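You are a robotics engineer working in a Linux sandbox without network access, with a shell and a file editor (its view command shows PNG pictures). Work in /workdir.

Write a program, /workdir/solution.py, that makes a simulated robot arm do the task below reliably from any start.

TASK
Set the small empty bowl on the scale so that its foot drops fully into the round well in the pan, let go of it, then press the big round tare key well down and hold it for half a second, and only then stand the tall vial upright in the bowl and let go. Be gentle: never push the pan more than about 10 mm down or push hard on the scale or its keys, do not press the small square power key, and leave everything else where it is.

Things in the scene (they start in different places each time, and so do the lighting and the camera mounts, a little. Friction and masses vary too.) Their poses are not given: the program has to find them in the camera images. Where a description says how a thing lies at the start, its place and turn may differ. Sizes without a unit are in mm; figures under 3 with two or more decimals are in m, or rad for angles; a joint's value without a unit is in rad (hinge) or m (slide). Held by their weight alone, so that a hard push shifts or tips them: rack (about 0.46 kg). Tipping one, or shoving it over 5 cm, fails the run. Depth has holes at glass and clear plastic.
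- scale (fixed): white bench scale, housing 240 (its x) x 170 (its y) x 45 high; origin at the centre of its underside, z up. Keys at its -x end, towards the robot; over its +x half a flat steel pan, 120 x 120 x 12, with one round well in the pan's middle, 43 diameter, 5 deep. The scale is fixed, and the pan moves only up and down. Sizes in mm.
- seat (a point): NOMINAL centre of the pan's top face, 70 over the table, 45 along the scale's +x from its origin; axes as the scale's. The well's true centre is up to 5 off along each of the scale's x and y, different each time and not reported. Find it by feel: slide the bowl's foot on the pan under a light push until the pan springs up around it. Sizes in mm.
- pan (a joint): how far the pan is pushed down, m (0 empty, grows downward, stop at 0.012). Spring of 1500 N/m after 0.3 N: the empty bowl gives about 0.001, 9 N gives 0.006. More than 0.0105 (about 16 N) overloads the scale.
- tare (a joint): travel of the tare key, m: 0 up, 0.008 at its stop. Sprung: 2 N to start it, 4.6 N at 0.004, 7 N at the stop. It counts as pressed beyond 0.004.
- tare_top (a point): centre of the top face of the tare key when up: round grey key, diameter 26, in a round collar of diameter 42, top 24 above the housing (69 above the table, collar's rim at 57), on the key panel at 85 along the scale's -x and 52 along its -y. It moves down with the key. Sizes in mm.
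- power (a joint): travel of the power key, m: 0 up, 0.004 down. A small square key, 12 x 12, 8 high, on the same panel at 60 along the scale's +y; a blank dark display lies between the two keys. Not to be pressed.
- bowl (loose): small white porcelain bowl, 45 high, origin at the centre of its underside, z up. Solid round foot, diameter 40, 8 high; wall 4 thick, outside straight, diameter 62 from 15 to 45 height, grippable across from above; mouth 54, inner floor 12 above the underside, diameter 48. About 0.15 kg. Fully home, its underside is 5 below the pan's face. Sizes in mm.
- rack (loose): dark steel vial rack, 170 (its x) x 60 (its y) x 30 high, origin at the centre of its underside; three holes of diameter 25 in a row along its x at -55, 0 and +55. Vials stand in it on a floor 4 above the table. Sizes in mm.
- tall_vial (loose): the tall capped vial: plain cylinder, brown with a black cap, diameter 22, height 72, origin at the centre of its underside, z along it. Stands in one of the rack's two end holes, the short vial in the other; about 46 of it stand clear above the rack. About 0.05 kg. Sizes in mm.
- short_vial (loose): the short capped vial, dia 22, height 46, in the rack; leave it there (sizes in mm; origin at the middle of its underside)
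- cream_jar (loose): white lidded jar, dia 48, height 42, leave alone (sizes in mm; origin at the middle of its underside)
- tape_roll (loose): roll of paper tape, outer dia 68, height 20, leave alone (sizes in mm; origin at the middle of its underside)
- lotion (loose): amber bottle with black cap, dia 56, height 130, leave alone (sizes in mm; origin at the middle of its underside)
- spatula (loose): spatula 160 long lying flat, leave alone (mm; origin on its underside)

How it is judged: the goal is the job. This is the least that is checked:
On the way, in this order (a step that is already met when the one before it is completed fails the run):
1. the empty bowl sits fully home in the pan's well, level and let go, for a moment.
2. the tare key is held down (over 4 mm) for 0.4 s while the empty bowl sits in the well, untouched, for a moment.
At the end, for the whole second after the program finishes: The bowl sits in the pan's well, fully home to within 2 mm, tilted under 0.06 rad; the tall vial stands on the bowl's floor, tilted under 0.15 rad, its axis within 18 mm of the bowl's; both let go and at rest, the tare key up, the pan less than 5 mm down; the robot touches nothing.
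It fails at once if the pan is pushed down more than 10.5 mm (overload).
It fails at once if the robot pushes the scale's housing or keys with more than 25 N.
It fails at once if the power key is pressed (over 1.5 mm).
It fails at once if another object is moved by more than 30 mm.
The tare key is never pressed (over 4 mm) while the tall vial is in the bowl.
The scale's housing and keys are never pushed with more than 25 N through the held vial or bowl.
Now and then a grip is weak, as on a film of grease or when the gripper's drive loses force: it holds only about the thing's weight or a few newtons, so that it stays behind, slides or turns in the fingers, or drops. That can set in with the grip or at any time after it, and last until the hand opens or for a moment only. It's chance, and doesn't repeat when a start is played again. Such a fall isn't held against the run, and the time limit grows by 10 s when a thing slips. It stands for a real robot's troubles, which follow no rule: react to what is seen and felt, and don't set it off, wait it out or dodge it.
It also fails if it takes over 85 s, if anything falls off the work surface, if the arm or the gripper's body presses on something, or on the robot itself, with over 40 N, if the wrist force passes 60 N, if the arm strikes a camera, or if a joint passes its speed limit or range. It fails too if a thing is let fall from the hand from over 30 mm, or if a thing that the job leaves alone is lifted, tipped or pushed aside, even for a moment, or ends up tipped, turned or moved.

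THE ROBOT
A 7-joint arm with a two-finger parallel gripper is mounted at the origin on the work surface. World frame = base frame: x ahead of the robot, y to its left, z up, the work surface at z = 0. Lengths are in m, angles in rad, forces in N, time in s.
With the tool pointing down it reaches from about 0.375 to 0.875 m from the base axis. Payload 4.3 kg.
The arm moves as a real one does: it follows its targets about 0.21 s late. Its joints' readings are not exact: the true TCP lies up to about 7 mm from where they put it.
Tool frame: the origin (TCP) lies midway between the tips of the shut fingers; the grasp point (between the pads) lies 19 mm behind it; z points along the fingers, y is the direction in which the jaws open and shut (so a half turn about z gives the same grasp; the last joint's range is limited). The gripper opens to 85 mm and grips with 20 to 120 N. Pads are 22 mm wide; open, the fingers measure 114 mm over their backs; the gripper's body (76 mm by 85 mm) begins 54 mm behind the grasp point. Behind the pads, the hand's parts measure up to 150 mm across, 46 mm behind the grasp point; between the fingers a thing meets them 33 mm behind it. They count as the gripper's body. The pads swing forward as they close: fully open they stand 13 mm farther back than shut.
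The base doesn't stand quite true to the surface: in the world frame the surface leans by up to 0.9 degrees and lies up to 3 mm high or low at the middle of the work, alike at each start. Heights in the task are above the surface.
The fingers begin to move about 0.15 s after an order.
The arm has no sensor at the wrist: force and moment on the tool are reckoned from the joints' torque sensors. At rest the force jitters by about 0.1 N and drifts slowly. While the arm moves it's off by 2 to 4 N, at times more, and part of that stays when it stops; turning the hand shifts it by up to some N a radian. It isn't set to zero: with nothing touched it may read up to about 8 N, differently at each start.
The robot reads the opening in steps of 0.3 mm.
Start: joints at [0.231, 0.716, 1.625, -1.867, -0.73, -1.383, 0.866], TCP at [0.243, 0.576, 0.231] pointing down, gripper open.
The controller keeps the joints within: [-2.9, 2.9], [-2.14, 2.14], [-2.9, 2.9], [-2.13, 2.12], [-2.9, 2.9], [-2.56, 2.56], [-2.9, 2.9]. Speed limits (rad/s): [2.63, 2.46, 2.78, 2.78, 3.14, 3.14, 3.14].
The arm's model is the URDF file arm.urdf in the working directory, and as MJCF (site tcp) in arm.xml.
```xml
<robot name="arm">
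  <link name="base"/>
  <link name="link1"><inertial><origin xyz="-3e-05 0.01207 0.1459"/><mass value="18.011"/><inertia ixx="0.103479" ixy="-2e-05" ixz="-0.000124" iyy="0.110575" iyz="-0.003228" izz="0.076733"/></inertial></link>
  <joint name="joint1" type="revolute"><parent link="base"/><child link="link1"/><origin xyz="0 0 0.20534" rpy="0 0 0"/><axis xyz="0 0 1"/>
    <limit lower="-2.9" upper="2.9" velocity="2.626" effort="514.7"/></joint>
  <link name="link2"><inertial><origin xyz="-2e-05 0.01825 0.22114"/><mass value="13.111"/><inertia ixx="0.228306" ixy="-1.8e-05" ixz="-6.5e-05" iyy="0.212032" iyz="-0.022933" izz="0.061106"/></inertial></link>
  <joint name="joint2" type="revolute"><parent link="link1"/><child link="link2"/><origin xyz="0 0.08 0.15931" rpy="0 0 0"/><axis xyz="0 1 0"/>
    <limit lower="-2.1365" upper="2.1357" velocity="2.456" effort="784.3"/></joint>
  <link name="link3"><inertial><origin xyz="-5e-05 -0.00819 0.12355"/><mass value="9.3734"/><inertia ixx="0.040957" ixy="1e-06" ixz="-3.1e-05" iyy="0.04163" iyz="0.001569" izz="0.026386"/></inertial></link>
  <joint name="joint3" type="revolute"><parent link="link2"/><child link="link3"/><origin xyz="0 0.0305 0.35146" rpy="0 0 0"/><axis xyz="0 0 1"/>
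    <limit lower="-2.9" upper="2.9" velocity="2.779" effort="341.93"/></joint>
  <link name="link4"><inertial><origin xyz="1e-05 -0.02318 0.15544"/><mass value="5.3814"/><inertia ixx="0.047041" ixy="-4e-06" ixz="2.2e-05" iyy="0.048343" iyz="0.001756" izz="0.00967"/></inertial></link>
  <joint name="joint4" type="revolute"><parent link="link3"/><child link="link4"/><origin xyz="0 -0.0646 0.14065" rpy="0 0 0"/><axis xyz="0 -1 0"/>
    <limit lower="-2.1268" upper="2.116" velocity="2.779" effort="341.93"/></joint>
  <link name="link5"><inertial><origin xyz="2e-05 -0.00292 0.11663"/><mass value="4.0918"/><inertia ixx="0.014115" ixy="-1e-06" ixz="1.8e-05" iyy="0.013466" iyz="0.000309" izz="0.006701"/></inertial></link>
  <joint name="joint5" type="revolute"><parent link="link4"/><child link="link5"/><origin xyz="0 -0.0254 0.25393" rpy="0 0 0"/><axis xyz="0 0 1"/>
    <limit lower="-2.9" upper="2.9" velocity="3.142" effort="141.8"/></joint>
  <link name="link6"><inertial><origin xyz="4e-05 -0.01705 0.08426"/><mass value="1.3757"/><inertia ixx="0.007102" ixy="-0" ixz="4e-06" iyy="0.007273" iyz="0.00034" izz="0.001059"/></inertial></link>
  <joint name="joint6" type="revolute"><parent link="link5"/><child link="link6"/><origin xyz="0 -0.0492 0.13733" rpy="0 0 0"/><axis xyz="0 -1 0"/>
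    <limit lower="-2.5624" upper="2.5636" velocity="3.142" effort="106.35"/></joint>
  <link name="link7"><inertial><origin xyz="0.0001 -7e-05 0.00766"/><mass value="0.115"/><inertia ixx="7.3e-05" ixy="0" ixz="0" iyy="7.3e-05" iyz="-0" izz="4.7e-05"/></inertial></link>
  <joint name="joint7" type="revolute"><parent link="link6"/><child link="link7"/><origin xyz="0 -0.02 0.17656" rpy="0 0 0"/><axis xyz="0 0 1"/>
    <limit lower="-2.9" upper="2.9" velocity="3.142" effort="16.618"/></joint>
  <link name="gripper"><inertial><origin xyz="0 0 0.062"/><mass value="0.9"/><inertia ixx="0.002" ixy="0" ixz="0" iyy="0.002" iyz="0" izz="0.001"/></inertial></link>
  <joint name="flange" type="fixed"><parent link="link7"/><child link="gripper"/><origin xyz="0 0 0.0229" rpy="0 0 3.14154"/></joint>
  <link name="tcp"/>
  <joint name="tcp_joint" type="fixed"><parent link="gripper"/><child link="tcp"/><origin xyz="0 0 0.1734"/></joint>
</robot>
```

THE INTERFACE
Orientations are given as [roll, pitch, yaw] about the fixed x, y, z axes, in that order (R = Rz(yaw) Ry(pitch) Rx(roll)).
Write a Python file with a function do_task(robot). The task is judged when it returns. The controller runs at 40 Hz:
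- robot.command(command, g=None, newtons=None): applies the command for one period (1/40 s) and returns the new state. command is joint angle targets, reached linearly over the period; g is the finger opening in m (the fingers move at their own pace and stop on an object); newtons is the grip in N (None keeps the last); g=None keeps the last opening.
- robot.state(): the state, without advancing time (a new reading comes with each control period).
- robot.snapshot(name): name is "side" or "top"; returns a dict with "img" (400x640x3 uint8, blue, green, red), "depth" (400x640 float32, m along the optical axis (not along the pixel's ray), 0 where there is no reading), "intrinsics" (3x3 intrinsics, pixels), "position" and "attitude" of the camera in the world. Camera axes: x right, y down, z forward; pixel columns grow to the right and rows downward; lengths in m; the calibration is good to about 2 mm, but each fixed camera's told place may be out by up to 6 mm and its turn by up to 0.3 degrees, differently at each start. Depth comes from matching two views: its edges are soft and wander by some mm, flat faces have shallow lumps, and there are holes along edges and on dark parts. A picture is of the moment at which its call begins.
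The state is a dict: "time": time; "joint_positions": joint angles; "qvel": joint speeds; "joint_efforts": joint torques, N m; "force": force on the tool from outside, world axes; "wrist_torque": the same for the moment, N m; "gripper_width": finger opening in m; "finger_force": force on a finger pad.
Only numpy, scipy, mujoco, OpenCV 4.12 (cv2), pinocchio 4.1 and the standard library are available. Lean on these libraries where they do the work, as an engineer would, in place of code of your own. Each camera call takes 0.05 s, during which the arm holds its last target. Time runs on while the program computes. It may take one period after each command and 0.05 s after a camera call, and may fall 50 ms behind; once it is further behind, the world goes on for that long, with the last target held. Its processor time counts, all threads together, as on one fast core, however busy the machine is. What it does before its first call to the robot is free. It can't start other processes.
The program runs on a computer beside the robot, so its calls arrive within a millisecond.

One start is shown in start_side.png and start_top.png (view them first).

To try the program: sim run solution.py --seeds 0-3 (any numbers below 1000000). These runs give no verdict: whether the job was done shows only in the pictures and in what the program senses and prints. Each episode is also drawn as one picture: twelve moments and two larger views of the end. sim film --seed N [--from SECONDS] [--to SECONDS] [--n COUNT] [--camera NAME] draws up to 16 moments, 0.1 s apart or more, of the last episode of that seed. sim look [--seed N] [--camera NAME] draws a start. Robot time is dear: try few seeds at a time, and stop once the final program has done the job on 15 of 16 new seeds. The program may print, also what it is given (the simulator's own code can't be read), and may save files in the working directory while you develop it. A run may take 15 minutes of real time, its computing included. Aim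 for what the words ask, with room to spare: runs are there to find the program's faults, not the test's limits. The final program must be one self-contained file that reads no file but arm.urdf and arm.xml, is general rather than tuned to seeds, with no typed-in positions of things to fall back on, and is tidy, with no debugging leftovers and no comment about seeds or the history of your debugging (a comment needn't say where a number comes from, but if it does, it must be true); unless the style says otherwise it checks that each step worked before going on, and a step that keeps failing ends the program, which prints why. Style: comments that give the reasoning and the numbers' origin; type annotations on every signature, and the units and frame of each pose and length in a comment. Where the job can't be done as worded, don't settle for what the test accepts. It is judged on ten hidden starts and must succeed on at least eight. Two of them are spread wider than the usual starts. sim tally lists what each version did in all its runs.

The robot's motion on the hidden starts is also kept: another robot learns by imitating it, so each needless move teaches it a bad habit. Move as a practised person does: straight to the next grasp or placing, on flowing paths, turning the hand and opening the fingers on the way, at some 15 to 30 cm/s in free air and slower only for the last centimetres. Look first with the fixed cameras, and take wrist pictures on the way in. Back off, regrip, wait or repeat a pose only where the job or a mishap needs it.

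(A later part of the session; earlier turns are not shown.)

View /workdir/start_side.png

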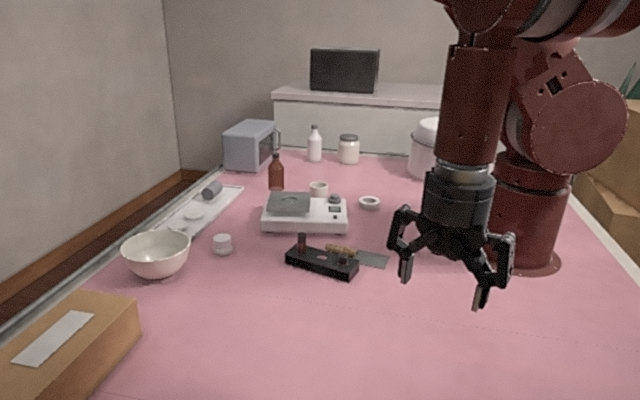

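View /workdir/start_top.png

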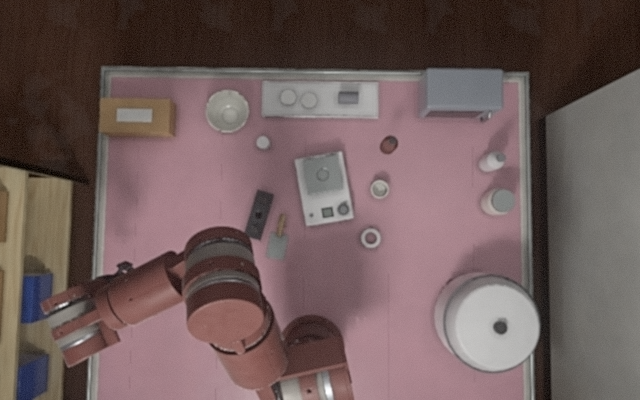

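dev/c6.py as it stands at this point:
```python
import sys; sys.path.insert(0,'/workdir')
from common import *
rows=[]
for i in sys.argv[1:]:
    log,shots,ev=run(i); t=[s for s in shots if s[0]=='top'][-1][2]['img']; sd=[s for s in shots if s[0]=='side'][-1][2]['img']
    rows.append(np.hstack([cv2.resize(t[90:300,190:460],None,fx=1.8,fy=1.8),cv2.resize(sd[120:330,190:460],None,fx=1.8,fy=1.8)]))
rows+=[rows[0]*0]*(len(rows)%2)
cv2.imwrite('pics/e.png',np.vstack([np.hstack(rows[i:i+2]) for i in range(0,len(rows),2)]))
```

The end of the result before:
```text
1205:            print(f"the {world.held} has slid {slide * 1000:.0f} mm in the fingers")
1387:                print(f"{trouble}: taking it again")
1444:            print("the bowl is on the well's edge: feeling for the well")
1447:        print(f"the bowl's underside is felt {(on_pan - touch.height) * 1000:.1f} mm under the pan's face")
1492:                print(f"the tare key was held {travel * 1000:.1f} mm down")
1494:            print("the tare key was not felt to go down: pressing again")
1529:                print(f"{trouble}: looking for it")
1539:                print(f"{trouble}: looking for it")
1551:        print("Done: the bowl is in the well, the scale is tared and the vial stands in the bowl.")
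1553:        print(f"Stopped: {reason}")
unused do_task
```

```bash
cd /workdir && sim run solution.py --seeds 100-103
```

```text
seed 100: ran (20.47 s, 0.15 s of it while the program computed)
  peaks (forces smoothed over 0.04 s; joint_speed as a share of its limit): {'wrist_N': 23.71, 'joint_speed': 0.38}
  printed:
    the bowl's underside is felt 3.8 mm under the pan's face
    the tare key was held 6.1 mm down
    Done: the bowl is in the well, the scale is tared and the vial stands in the bowl.
seed 101: ran (21.15 s, 0.15 s of it while the program computed)
  peaks (forces smoothed over 0.04 s; joint_speed as a share of its limit): {'wrist_N': 18.01, 'joint_speed': 0.38}
  printed:
    the bowl's underside is felt 3.9 mm under the pan's face
    the tare key was held 6.1 mm down
    Done: the bowl is in the well, the scale is tared and the vial stands in the bowl.
seed 102: ran (17.15 s, 0.17 s of it while the program computed)
  peaks (forces smoothed over 0.04 s; joint_speed as a share of its limit): {'wrist_N': 19.74, 'joint_speed': 0.58}
  printed:
    the bowl's underside is felt 3.6 mm under the pan's face
    the tare key was held 6.1 mm down
    Done: the bowl is in the well, the scale is tared and the vial stands in the bowl.
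seed 103: ran (21.75 s, 0.17 s of it while the program computed)
  peaks (forces smoothed over 0.04 s; joint_speed as a share of its limit): {'wrist_N': 19.79, 'joint_speed': 0.51}
  printed:
    the grip on the bowl is weak: taking it again
    the grip on the bowl is weak: taking it again
    the bowl is on the well's edge: feeling for the well
    the bowl's underside is felt 5.7 mm under the pan's face
    the tare key was held 6.1 mm down
    Done: the bowl is in the well, the scale is tared and the vial stands in the bowl.
seed 100 drawn, picture: /workdir/pics/film_85_100.png
seed 101 drawn, picture: /workdir/pics/film_85_101.png
seed 102 drawn, picture: /workdir/pics/film_85_102.png
seed 103 drawn, picture: /workdir/pics/film_85_103.png
4 run
```

View /workdir/pics/film_85_100.png

View /workdir/pics/film_85_103.png

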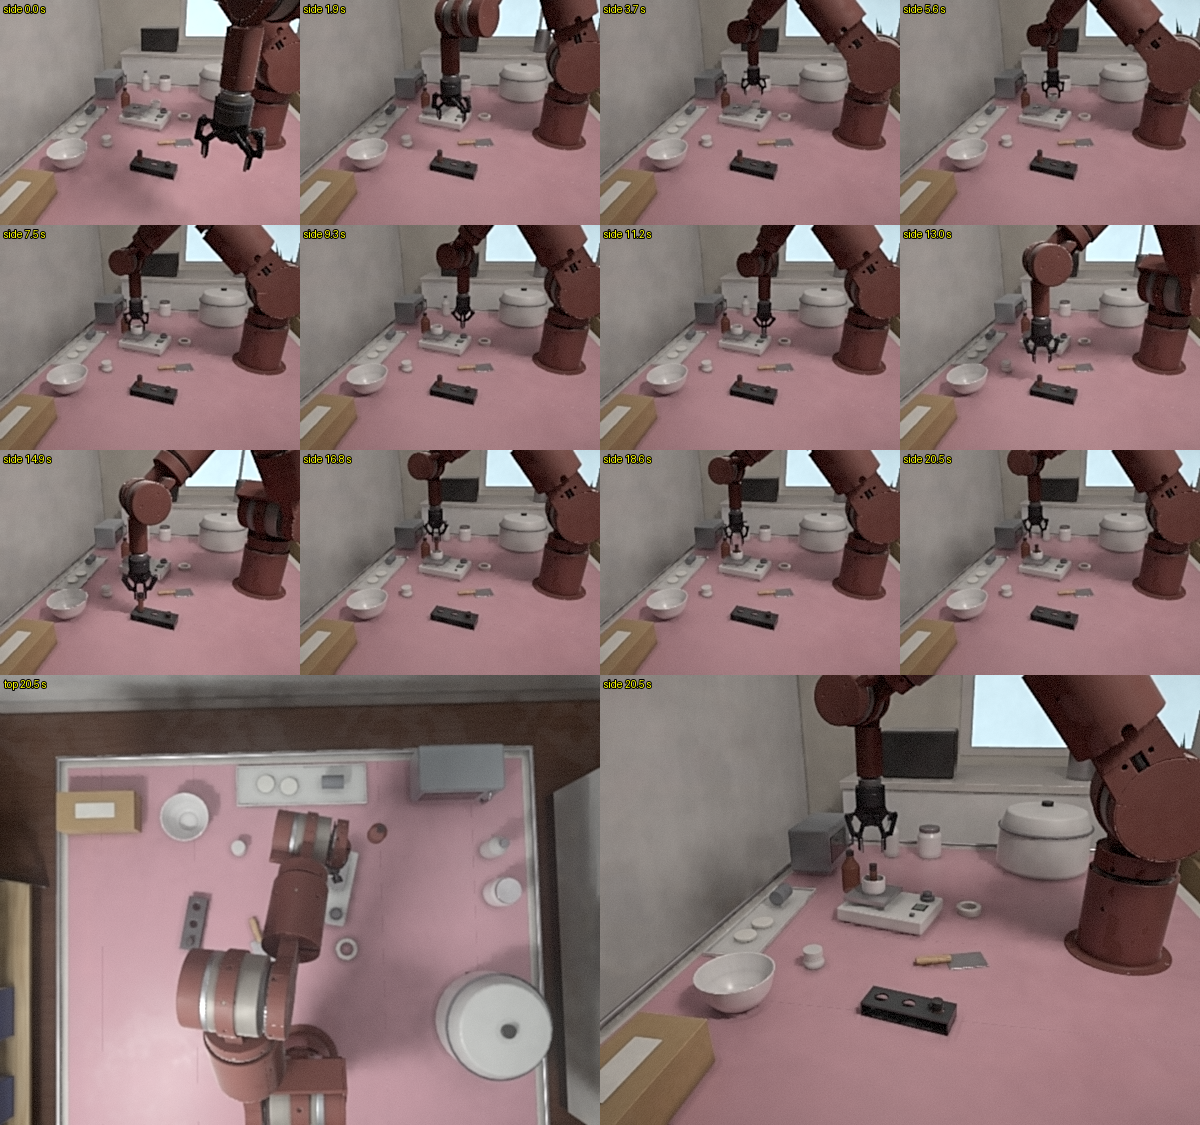

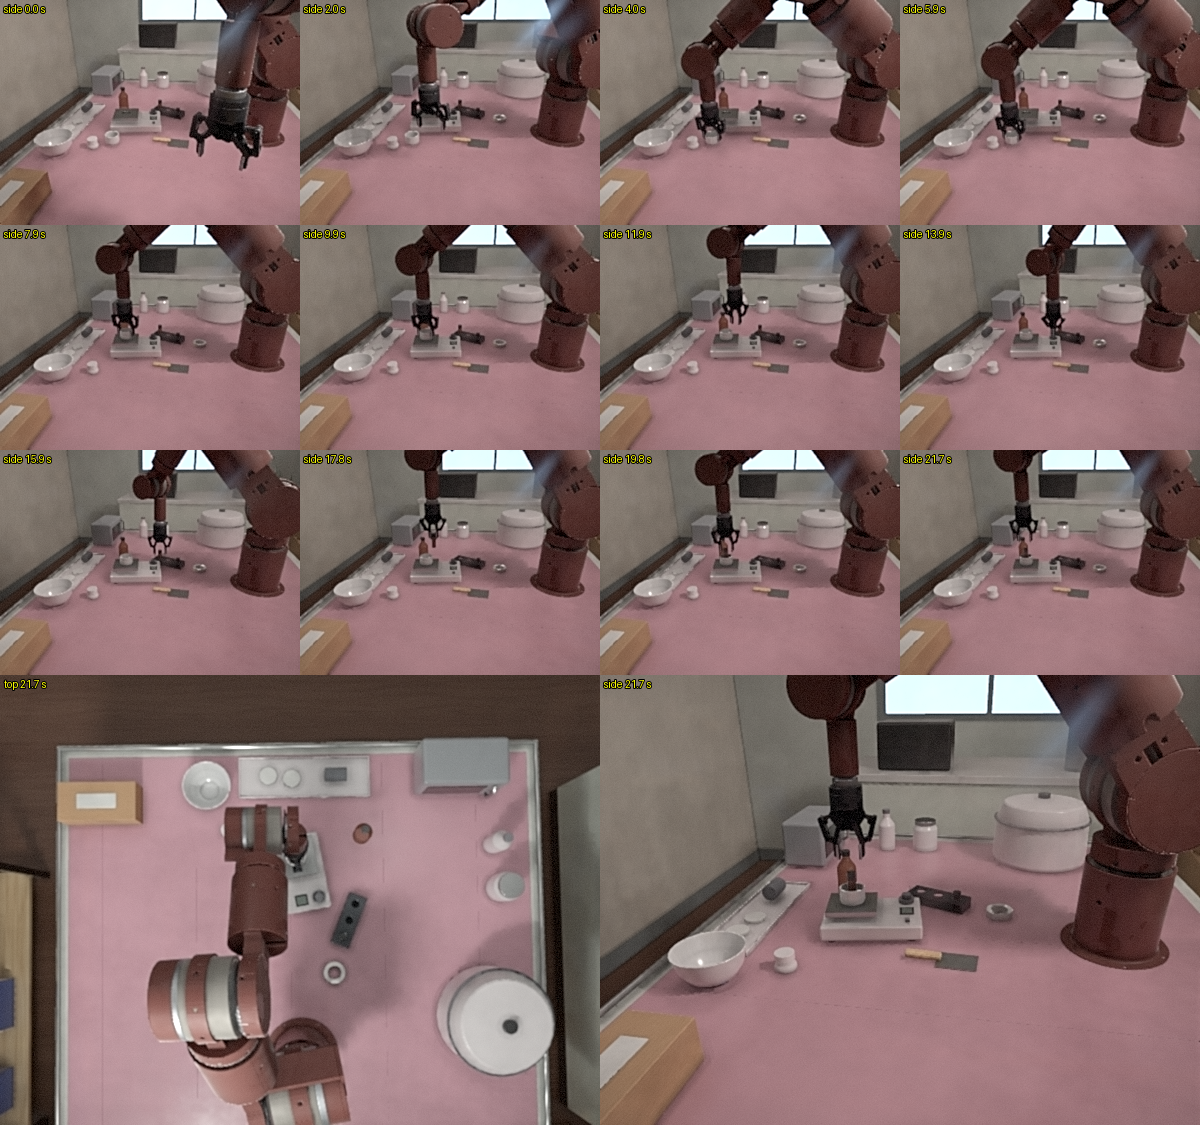

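```bash
cd /workdir && sim run solution.py --seeds 104-109 | sed 's/peaks (forces.*limit): //' | grep -v printed:
```

```text
seed 104: ran (18.97 s, 0.17 s of it while the program computed)
  {'wrist_N': 22.21, 'joint_speed': 0.42}
    the bowl's underside is felt 4.5 mm under the pan's face
    the tare key was held 6.0 mm down
    Done: the bowl is in the well, the scale is tared and the vial stands in the bowl.
seed 105: ran (20.34 s, 0.17 s of it while the program computed)
  {'wrist_N': 13.53, 'joint_speed': 0.59}
    the bowl is on the well's edge: feeling for the well
    the bowl's underside is felt 6.2 mm under the pan's face
    the tare key was held 6.2 mm down
    Done: the bowl is in the well, the scale is tared and the vial stands in the bowl.
seed 106: ran (22.03 s, 0.16 s of it while the program computed)
  {'wrist_N': 23.32, 'joint_speed': 0.42}
    the bowl's underside is felt 4.2 mm under the pan's face
    the tare key was held 5.9 mm down
    the grip on the vial is weak: taking it again
    Done: the bowl is in the well, the scale is tared and the vial stands in the bowl.
seed 107: ran (19.95 s, 0.17 s of it while the program computed)
  {'wrist_N': 19.62, 'joint_speed': 0.4}
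    the bowl's underside is felt 3.9 mm under the pan's face
    the tare key was held 6.1 mm down
    Done: the bowl is in the well, the scale is tared and the vial stands in the bowl.
seed 108: ran (17.8 s, 0.15 s of it while the program computed)
  {'wrist_N': 24.93, 'joint_speed': 0.59}
    the bowl's underside is felt 3.3 mm under the pan's face
    the tare key was held 6.0 mm down
    Done: the bowl is in the well, the scale is tared and the vial stands in the bowl.
seed 109: ran (21.42 s, 0.17 s of it while the program computed)
  {'wrist_N': 11.58, 'joint_speed': 0.33}
    the bowl's underside is felt 4.1 mm under the pan's face
    the tare key was held 6.0 mm down
    Done: the bowl is in the well, the scale is tared and the vial stands in the bowl.
seed 104 drawn, picture: /workdir/pics/film_91_104.png
seed 105 drawn, picture: /workdir/pics/film_91_105.png
seed 106 drawn, picture: /workdir/pics/film_91_106.png
seed 107 drawn, picture: /workdir/pics/film_91_107.png
seed 108 drawn, picture: /workdir/pics/film_91_108.png
seed 109 drawn, picture: /workdir/pics/film_91_109.png
6 run
```

```bash
cd /workdir && sim run solution.py --seeds 110-115 | sed 's/peaks (forces.*limit): //' | grep -v printed:
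cat > dev/ends.py <<'E'
import cv2,glob,numpy as np,sys
T=[]
for i in range(100,116):
    im=cv2.imread(sorted(glob.glob(f'pics/film_*_{i}.png'))[-1]); c=cv2.resize(im[795:965,770:1020],None,fx=1.85,fy=1.85,interpolation=cv2.INTER_CUBIC); cv2.putText(c,str(i),(5,20),0,.7,(0,255,255),2); T.append(c)
cv2.imwrite('pics/e.png',np.vstack([np.hstack(T[i:i+4]) for i in range(0,16,4)]))
E
python dev/ends.py
```

View /workdir/pics/e.png

```text
seed 110: ran (20.3 s, 0.17 s of it while the program computed)
  {'wrist_N': 16.08, 'joint_speed': 0.4}
    the bowl's underside is felt 4.0 mm under the pan's face
    the tare key was held 6.1 mm down
    Done: the bowl is in the well, the scale is tared and the vial stands in the bowl.
seed 111: ran (23.66 s, 0.16 s of it while the program computed)
  {'wrist_N': 19.77, 'joint_speed': 0.37}
    the bowl is on the well's edge: feeling for the well
    the bowl's underside is felt 4.3 mm under the pan's face
    the tare key was held 6.0 mm down
    Done: the bowl is in the well, the scale is tared and the vial stands in the bowl.
seed 112: ran (19.92 s, 0.17 s of it while the program computed)
  {'wrist_N': 19.78, 'joint_speed': 0.57}
    the bowl has slid 18 mm in the fingers
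    the bowl's underside is felt 21.7 mm under the pan's face
    the tare key was held 6.0 mm down
    Done: the bowl is in the well, the scale is tared and the vial stands in the bowl.
seed 113: ran (18.59 s, 0.17 s of it while the program computed)
  {'wrist_N': 20.8, 'joint_speed': 0.59}
    the bowl's underside is felt 4.2 mm under the pan's face
    the tare key was held 6.1 mm down
    Done: the bowl is in the well, the scale is tared and the vial stands in the bowl.
seed 114: ran (18.61 s, 0.13 s of it while the program computed)
  {'wrist_N': 18.35, 'joint_speed': 0.57}
    the bowl's underside is felt 4.6 mm under the pan's face
    the tare key was held 6.0 mm down
    Done: the bowl is in the well, the scale is tared and the vial stands in the bowl.
seed 115: ran (22.87 s, 0.17 s of it while the program computed)
  {'wrist_N': 14.29, 'joint_speed': 0.33}
    the bowl is on the well's edge: feeling for the well
    the bowl's underside is felt 4.2 mm under the pan's face
    the tare key was held 5.8 mm down
    Done: the bowl is in the well, the scale is tared and the vial stands in the bowl.
seed 110 drawn, picture: /workdir/pics/film_97_110.png
seed 111 drawn, picture: /workdir/pics/film_97_111.png
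seed 112 drawn, picture: /workdir/pics/film_97_112.png
seed 113 drawn, picture: /workdir/pics/film_97_113.png
seed 114 drawn, picture: /workdir/pics/film_97_114.png
seed 115 drawn, picture: /workdir/pics/film_97_115.png
6 run
```

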